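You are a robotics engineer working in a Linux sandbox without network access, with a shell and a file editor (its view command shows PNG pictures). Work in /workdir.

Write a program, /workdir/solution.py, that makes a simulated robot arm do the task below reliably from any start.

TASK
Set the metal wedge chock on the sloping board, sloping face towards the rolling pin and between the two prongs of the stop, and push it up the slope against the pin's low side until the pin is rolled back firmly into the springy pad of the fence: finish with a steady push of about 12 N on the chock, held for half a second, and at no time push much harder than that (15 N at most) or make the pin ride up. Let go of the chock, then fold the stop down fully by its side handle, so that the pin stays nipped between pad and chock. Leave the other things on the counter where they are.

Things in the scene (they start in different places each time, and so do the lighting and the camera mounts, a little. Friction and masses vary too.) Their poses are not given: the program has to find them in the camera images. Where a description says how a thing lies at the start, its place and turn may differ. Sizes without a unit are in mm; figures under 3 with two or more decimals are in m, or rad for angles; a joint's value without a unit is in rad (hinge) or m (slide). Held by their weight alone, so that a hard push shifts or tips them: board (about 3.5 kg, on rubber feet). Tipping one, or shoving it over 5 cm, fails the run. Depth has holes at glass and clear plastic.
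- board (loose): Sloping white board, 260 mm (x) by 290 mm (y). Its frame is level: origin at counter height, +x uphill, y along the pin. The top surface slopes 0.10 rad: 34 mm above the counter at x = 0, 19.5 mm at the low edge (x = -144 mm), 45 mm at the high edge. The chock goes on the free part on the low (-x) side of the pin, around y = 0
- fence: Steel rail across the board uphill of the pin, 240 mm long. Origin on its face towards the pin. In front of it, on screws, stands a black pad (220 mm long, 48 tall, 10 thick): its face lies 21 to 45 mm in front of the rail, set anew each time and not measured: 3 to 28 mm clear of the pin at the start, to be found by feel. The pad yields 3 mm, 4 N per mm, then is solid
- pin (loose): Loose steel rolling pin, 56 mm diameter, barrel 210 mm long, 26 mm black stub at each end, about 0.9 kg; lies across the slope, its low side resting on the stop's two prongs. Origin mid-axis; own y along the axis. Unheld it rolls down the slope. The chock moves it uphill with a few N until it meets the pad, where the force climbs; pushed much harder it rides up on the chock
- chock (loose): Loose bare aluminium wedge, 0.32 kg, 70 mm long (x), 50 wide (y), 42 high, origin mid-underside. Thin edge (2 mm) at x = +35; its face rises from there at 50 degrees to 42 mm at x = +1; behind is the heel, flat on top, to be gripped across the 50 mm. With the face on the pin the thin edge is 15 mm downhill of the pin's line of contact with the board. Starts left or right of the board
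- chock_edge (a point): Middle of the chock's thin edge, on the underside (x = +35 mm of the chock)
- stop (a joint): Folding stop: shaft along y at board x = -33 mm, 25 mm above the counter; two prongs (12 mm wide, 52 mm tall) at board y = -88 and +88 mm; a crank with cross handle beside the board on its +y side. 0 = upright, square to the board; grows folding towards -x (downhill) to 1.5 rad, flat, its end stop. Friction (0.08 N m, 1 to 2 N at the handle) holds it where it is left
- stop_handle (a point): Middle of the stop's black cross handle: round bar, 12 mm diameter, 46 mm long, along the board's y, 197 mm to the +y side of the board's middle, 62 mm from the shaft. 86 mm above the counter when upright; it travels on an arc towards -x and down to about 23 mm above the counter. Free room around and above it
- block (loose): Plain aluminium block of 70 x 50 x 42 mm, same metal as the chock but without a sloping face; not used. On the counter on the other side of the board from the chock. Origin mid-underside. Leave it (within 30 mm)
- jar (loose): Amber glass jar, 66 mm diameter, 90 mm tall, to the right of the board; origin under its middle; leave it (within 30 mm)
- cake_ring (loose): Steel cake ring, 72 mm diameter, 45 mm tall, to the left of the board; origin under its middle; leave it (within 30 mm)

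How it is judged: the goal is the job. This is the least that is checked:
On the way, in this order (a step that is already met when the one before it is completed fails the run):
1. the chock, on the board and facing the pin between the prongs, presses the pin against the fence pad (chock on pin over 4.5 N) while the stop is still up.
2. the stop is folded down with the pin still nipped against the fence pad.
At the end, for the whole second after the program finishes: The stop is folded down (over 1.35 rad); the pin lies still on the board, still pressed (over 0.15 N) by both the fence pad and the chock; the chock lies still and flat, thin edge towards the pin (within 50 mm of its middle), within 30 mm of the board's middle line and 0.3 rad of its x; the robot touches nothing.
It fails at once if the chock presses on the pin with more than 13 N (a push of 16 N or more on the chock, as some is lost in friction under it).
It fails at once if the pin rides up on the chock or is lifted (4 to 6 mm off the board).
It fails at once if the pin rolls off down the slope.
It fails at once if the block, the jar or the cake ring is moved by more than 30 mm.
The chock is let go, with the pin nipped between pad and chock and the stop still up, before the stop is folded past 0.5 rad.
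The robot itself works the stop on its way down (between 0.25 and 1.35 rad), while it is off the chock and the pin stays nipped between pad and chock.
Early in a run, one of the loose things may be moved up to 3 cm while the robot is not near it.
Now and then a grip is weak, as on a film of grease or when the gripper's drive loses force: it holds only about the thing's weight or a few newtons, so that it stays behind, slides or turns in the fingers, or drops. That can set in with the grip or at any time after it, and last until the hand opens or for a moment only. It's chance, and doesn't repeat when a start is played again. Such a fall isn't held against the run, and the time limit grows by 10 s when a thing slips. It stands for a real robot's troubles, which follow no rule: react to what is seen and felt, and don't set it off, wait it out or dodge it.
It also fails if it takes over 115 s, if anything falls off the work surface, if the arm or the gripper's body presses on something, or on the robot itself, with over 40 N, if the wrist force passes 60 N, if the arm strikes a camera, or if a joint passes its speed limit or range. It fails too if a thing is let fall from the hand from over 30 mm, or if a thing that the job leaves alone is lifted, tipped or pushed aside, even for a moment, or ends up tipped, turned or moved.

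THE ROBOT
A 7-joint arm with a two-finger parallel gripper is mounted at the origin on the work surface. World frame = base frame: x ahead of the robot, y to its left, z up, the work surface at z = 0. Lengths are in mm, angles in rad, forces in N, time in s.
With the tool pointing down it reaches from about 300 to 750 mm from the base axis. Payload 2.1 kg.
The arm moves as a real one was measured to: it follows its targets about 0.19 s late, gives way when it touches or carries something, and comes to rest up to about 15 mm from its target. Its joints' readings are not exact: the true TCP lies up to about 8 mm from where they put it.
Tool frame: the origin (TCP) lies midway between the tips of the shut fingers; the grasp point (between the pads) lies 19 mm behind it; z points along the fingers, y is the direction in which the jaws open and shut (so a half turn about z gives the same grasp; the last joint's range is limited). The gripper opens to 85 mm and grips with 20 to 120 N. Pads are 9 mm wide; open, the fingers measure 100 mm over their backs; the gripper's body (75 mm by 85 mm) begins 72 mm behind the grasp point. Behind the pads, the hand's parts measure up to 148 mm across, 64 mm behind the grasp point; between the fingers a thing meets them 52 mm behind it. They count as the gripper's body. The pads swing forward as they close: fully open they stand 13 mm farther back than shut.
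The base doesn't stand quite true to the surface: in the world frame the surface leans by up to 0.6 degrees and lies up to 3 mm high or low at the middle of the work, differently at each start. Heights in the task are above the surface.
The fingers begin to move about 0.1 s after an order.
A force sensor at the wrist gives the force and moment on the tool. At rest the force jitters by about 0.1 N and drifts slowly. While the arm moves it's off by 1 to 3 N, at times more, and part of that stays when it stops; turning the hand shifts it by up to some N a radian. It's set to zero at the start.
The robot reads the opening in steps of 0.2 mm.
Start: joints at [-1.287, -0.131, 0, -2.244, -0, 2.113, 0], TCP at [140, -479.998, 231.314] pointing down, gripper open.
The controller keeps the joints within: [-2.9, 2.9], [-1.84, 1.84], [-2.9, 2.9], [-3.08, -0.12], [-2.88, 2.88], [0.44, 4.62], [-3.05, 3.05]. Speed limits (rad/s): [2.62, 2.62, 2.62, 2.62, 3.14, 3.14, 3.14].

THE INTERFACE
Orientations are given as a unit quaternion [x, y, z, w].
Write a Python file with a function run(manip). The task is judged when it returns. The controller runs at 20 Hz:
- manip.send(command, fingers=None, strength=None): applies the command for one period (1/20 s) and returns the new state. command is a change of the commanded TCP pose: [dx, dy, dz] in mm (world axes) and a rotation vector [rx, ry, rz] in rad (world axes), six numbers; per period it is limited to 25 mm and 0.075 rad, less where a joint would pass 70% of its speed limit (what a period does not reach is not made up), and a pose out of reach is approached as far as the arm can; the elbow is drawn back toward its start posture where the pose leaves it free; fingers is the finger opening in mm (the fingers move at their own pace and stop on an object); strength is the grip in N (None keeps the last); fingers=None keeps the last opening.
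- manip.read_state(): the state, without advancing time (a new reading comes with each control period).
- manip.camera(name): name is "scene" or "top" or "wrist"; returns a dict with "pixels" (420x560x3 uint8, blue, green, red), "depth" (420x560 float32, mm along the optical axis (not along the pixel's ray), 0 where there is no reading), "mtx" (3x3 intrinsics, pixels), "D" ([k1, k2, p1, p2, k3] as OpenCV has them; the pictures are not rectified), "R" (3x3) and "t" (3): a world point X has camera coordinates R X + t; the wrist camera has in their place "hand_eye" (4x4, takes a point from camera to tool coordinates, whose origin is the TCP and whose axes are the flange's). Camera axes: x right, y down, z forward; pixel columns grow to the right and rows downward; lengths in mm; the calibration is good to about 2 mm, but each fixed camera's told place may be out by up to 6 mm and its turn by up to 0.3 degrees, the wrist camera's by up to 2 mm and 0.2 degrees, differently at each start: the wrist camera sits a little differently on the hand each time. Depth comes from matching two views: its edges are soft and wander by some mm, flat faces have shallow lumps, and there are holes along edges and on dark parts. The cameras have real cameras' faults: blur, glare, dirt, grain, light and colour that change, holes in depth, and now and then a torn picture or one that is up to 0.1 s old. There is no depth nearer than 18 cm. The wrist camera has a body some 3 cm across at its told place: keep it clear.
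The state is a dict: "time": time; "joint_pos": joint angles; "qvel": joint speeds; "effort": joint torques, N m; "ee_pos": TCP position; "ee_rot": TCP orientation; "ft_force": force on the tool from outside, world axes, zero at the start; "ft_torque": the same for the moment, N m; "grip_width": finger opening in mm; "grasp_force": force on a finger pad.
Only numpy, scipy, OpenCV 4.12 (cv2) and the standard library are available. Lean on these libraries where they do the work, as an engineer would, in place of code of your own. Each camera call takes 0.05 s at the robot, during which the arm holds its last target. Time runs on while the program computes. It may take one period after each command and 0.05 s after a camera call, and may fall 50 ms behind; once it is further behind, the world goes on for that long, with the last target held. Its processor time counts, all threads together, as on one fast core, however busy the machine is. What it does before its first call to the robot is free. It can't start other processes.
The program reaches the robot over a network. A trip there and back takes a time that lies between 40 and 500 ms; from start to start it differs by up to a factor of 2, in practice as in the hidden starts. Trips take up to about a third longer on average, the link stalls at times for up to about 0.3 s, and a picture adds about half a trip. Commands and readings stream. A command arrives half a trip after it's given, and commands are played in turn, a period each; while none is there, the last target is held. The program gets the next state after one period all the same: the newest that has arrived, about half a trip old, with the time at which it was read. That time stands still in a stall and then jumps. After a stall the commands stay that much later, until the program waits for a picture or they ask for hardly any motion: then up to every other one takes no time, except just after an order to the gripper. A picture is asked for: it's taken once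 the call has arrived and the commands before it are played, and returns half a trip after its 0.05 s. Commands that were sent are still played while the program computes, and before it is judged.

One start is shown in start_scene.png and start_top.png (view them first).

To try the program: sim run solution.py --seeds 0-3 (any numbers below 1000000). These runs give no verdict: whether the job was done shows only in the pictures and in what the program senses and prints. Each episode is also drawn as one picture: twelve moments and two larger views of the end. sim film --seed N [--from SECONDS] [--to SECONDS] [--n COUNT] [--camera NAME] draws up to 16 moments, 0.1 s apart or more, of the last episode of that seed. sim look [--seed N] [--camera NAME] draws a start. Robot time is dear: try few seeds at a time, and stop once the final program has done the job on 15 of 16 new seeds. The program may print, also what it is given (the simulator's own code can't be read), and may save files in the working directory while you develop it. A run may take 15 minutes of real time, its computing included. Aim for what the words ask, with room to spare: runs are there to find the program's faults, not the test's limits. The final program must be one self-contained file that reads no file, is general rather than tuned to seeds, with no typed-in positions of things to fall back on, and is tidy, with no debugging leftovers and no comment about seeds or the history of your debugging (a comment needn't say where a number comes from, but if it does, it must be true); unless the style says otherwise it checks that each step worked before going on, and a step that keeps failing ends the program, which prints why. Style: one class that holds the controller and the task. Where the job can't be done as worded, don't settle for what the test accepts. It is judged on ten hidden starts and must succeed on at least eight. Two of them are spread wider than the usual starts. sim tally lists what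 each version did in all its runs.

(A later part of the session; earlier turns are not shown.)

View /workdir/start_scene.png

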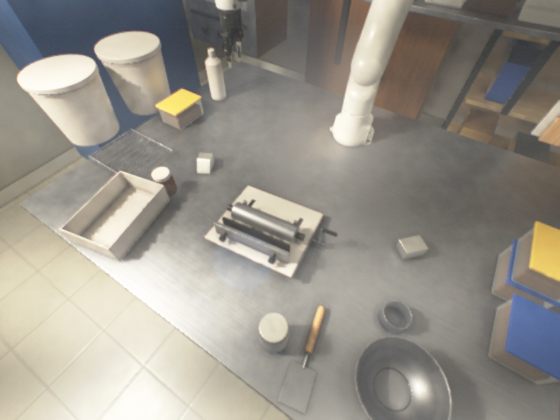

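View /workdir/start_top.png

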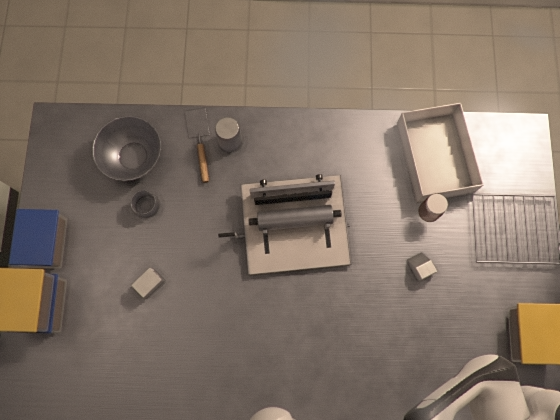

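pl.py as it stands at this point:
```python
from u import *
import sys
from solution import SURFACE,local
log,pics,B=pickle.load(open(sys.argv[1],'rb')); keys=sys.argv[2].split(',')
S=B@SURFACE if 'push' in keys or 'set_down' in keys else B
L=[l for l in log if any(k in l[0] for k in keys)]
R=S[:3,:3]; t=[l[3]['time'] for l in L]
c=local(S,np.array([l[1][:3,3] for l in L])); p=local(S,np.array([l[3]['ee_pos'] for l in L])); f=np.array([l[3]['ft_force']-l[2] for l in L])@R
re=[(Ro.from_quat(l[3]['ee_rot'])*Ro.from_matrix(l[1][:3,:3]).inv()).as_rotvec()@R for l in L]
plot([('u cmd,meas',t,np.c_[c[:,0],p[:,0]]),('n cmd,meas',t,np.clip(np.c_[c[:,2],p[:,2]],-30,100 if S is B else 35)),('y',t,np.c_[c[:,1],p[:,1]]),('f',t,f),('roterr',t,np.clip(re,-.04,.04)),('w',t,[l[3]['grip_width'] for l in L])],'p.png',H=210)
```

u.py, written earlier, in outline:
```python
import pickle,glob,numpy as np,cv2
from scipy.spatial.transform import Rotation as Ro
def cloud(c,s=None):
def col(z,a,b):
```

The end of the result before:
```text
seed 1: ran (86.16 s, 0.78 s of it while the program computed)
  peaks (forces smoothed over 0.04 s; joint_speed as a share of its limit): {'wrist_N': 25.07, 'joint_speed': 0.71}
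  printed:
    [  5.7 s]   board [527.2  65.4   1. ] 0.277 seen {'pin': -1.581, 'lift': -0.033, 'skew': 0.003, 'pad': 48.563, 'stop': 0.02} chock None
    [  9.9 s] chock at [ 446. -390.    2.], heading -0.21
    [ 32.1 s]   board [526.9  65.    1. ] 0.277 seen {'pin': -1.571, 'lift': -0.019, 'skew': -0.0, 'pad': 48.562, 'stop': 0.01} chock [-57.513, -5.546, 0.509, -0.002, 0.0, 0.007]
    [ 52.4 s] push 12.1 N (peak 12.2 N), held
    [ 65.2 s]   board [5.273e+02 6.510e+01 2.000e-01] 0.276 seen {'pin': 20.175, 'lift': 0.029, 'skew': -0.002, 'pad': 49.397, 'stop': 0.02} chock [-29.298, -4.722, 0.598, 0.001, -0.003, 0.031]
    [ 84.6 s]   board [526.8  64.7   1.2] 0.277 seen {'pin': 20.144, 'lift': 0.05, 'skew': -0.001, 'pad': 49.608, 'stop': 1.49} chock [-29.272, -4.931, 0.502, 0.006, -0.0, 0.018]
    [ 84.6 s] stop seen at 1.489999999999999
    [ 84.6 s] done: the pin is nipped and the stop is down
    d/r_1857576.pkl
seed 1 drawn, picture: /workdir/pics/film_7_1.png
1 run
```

```bash
cd /workdir; python3 pl.py d/r_1857576.pkl push; cp p.png p1.png; python3 pl.py d/r_1857576.pkl turn_handle
```

View /workdir/pics/film_7_1.png

View /workdir/p1.png

View /workdir/p.png

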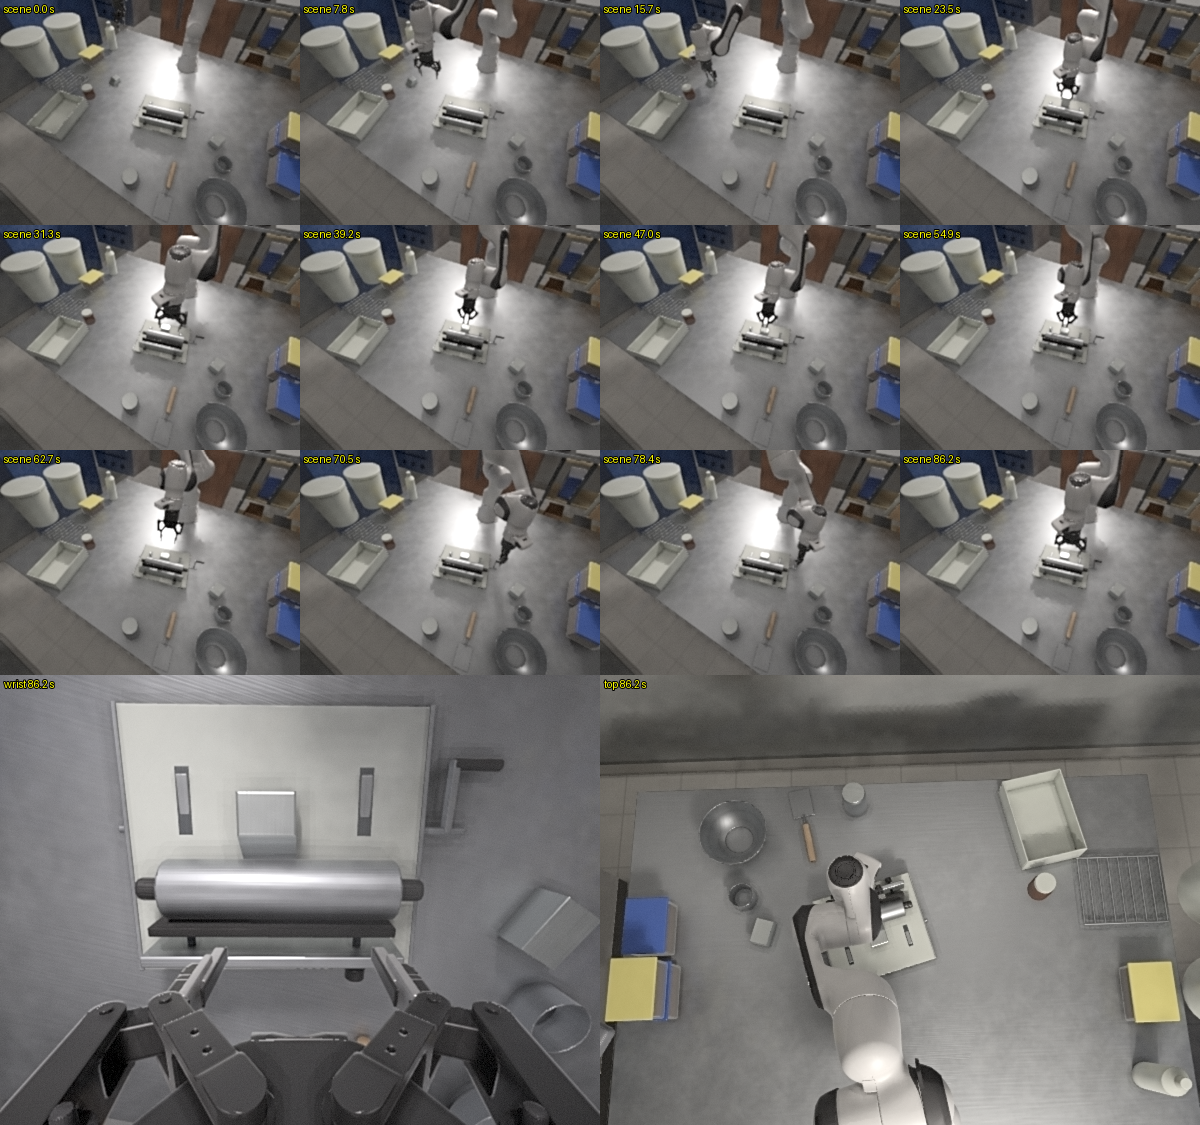

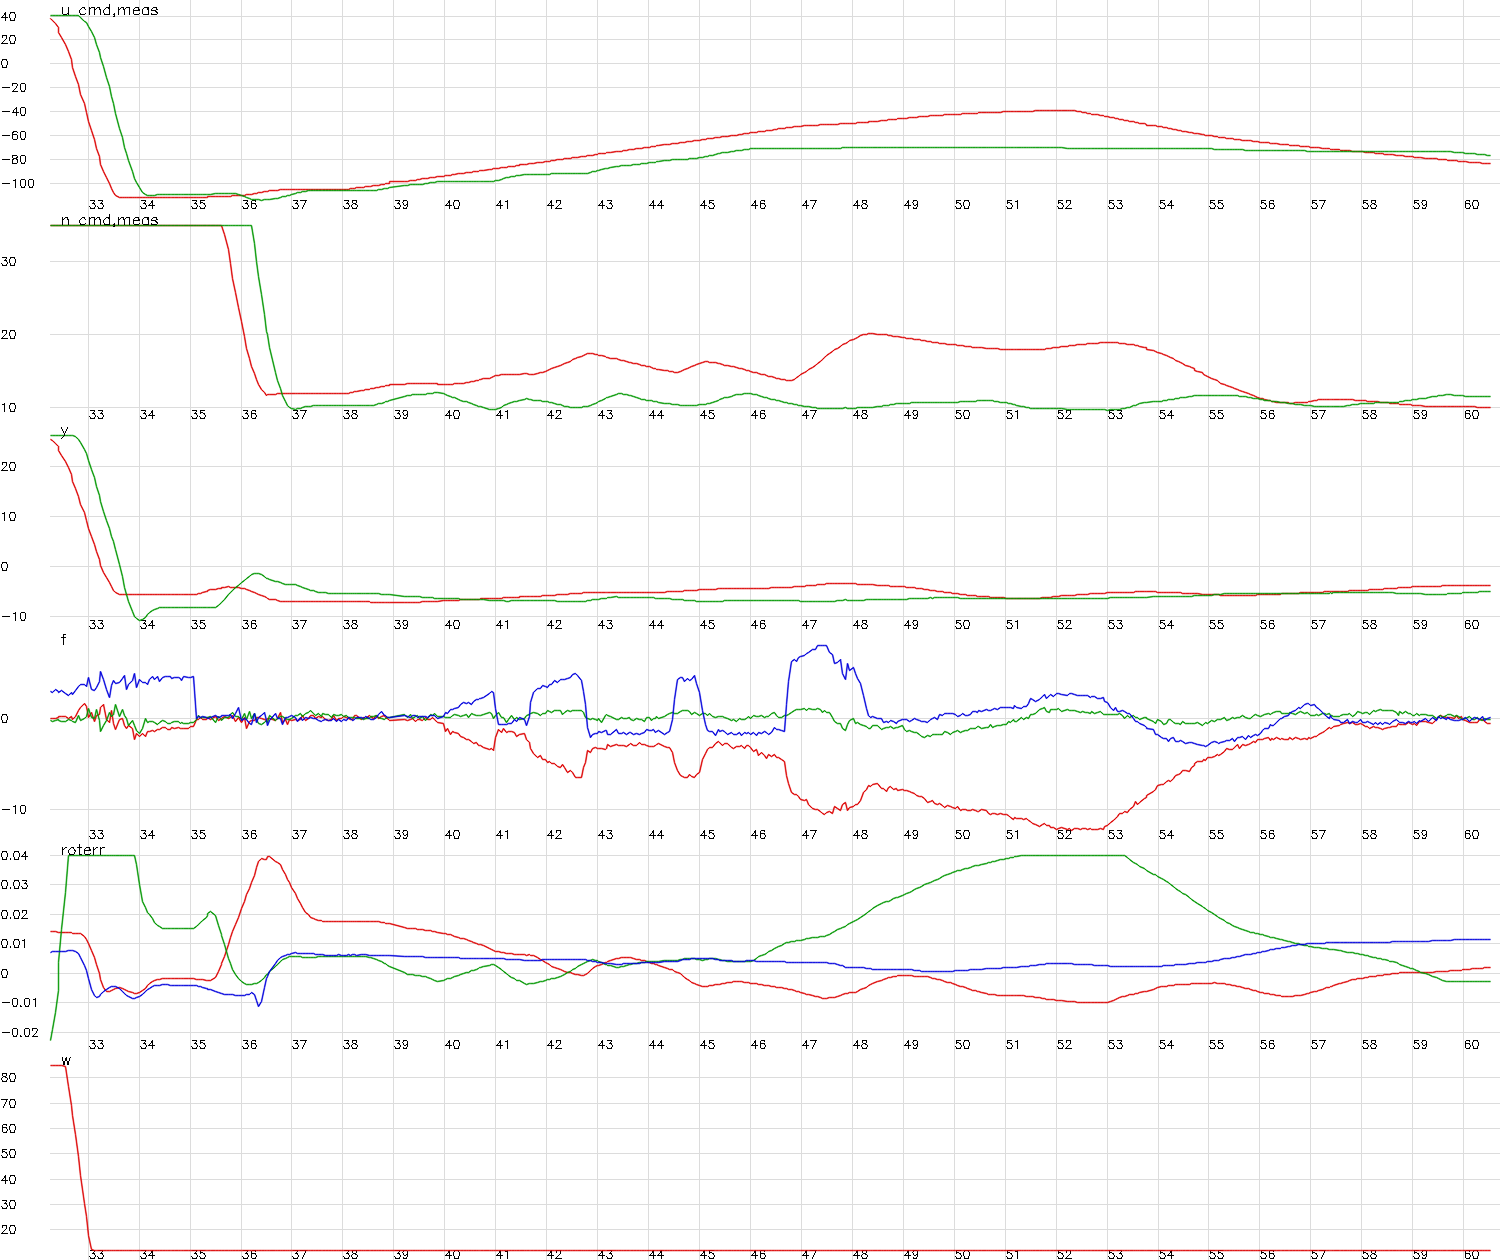

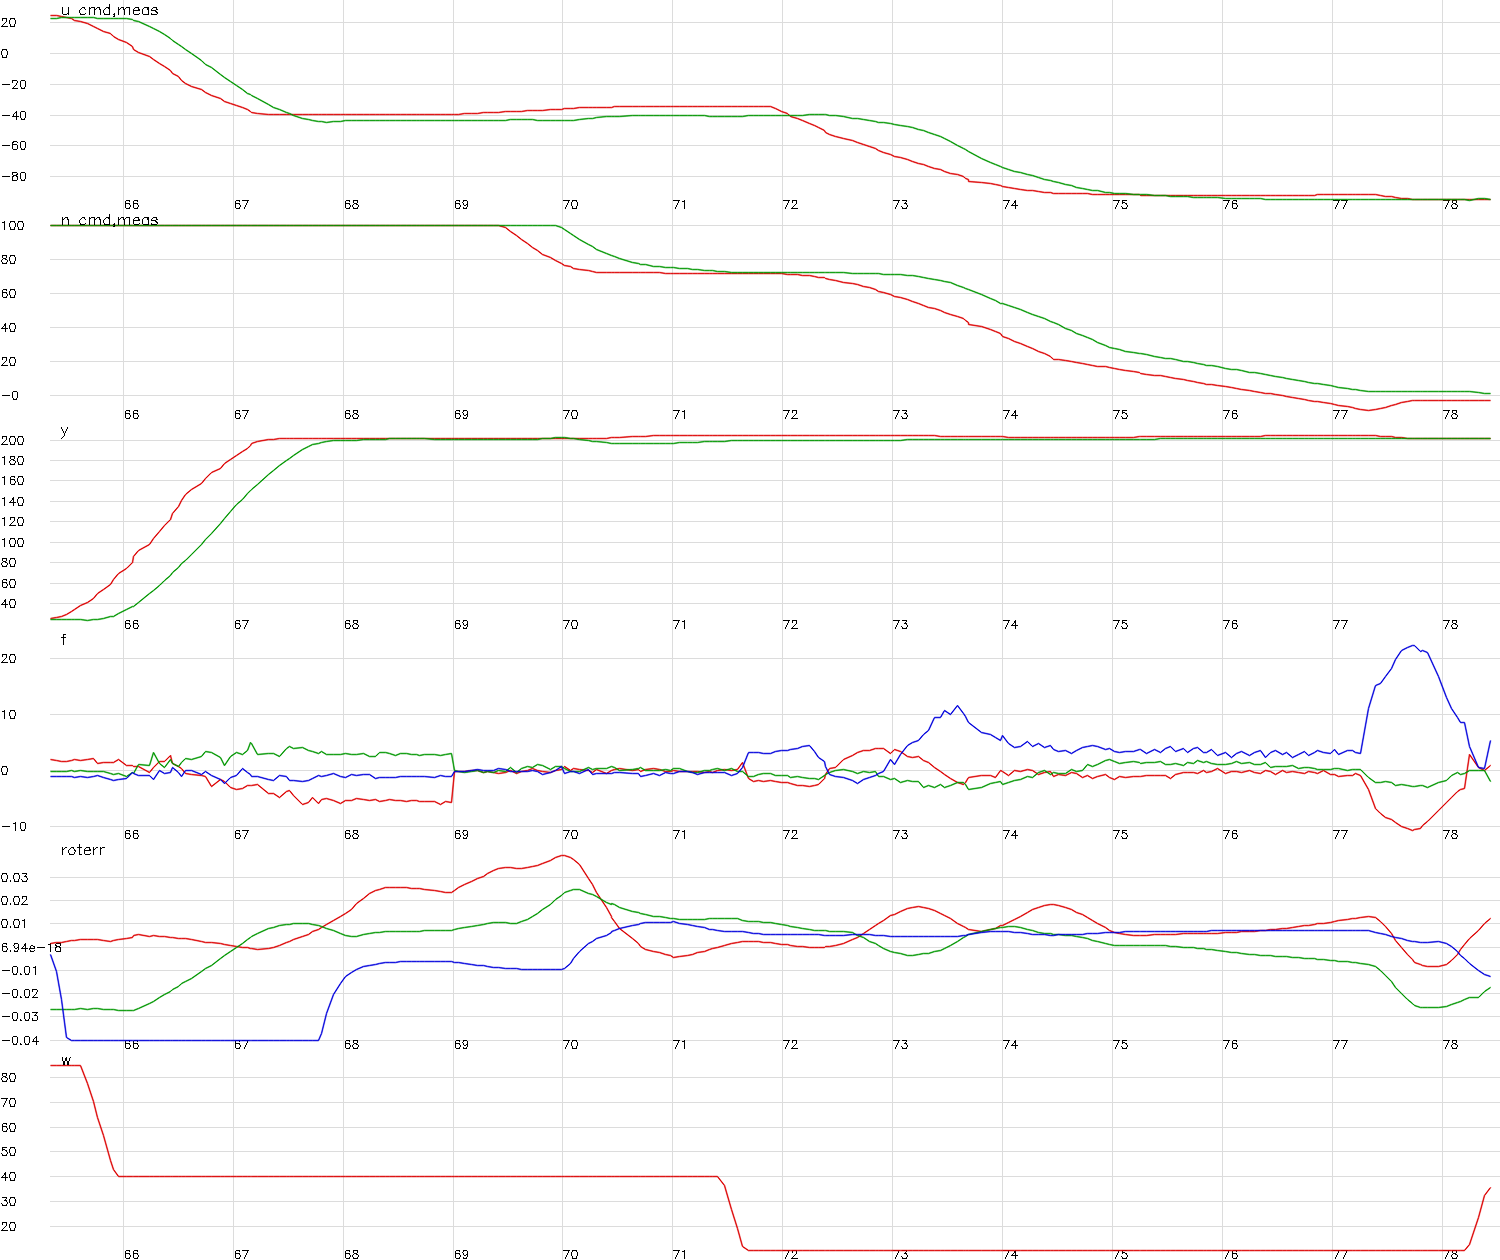

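```bash
cd /workdir; sim film --seed 1 --from 71.5 --to 78 --n 12 --camera wrist; cat > tl.py <<'E'
import pickle,sys,itertools
log,pics,B=pickle.load(open(sys.argv[1],'rb'))
def key(l):
    n=[x for x in l[0] if x not in('tick','wait')]; return n[0]+'<'+n[1]
for k,g in itertools.groupby(log,key):
    g=list(g); print('%s %.1f (%.1f)'%(k,g[0][3]['time'],len(g)*.05),end=' | ')
E
python3 tl.py d/r_1857576.pkl; ls -t pics | head -1
```

```text
picture: /workdir/pics/part_0_1.png
move<inspect_board 0.4 (3.8) | rest<inspect_board 4.2 (1.1) | move<inspect_piece 5.8 (2.6) | rest<inspect_piece 8.4 (1.2) | move<pick 10.1 (0.9) | rest<pick 11.0 (2.4) | tare<pick 13.4 (0.3) | approach<pick 13.6 (3.1) | set_fingers<pick 16.8 (0.9) | move<carry 17.7 (4.7) | rest<carry 22.3 (0.7) | tare<set_down 23.5 (0.3) | approach<set_down 23.9 (4.4) | set_fingers<place_chock 28.2 (0.7) | move<rise 28.9 (0.8) | move<inspect_board 29.7 (0.7) | rest<inspect_board 30.4 (1.2) | move<push 32.2 (1.5) | rest<push 33.7 (1.1) | tare<push 34.8 (0.3) | approach<push 35.1 (1.7) | rest<push 36.8 (1.0) | tare<push 37.8 (0.3) | push<nip_pin 38.1 (14.3) | ease_off<push 52.4 (8.2) | move<nip_pin 60.6 (0.8) | move<rise 61.3 (0.5) | move<inspect_board 61.8 (0.9) | rest<inspect_board 62.6 (1.9) | move<turn_handle 65.3 (2.1) | rest<turn_handle 67.5 (1.2) | tare<turn_handle 68.7 (0.3) | approach<turn_handle 69.0 (2.1) | set_fingers<turn_handle 71.1 (0.9) | turn_handle<fold_stop 71.9 (5.5) | move<turn_handle 77.4 (0.5) | set_fingers<turn_handle 77.8 (0.7) | move<rise 78.5 (1.1) | move<inspect_board 79.6 (2.1) | rest<inspect_board 81.7 (2.3) | part_0_1.png
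```

View /workdir/pics/part_0_1.png

```bash
cd /workdir; python3 pl.py d/r_1857576.pkl pick,carry,set_down; python3 -c "
from u import *
log,pics,B=pickle.load(open('d/r_1857576.pkl','rb'))
w=[p for p in pics if p[0]=='wrist']; p=w[2]
cv2.imwrite('m.png',np.hstack([p[1]['pixels'],col(cloud(p[1],p[2])[...,2],-10,110)]))"
```

View /workdir/p.png

View /workdir/m.png

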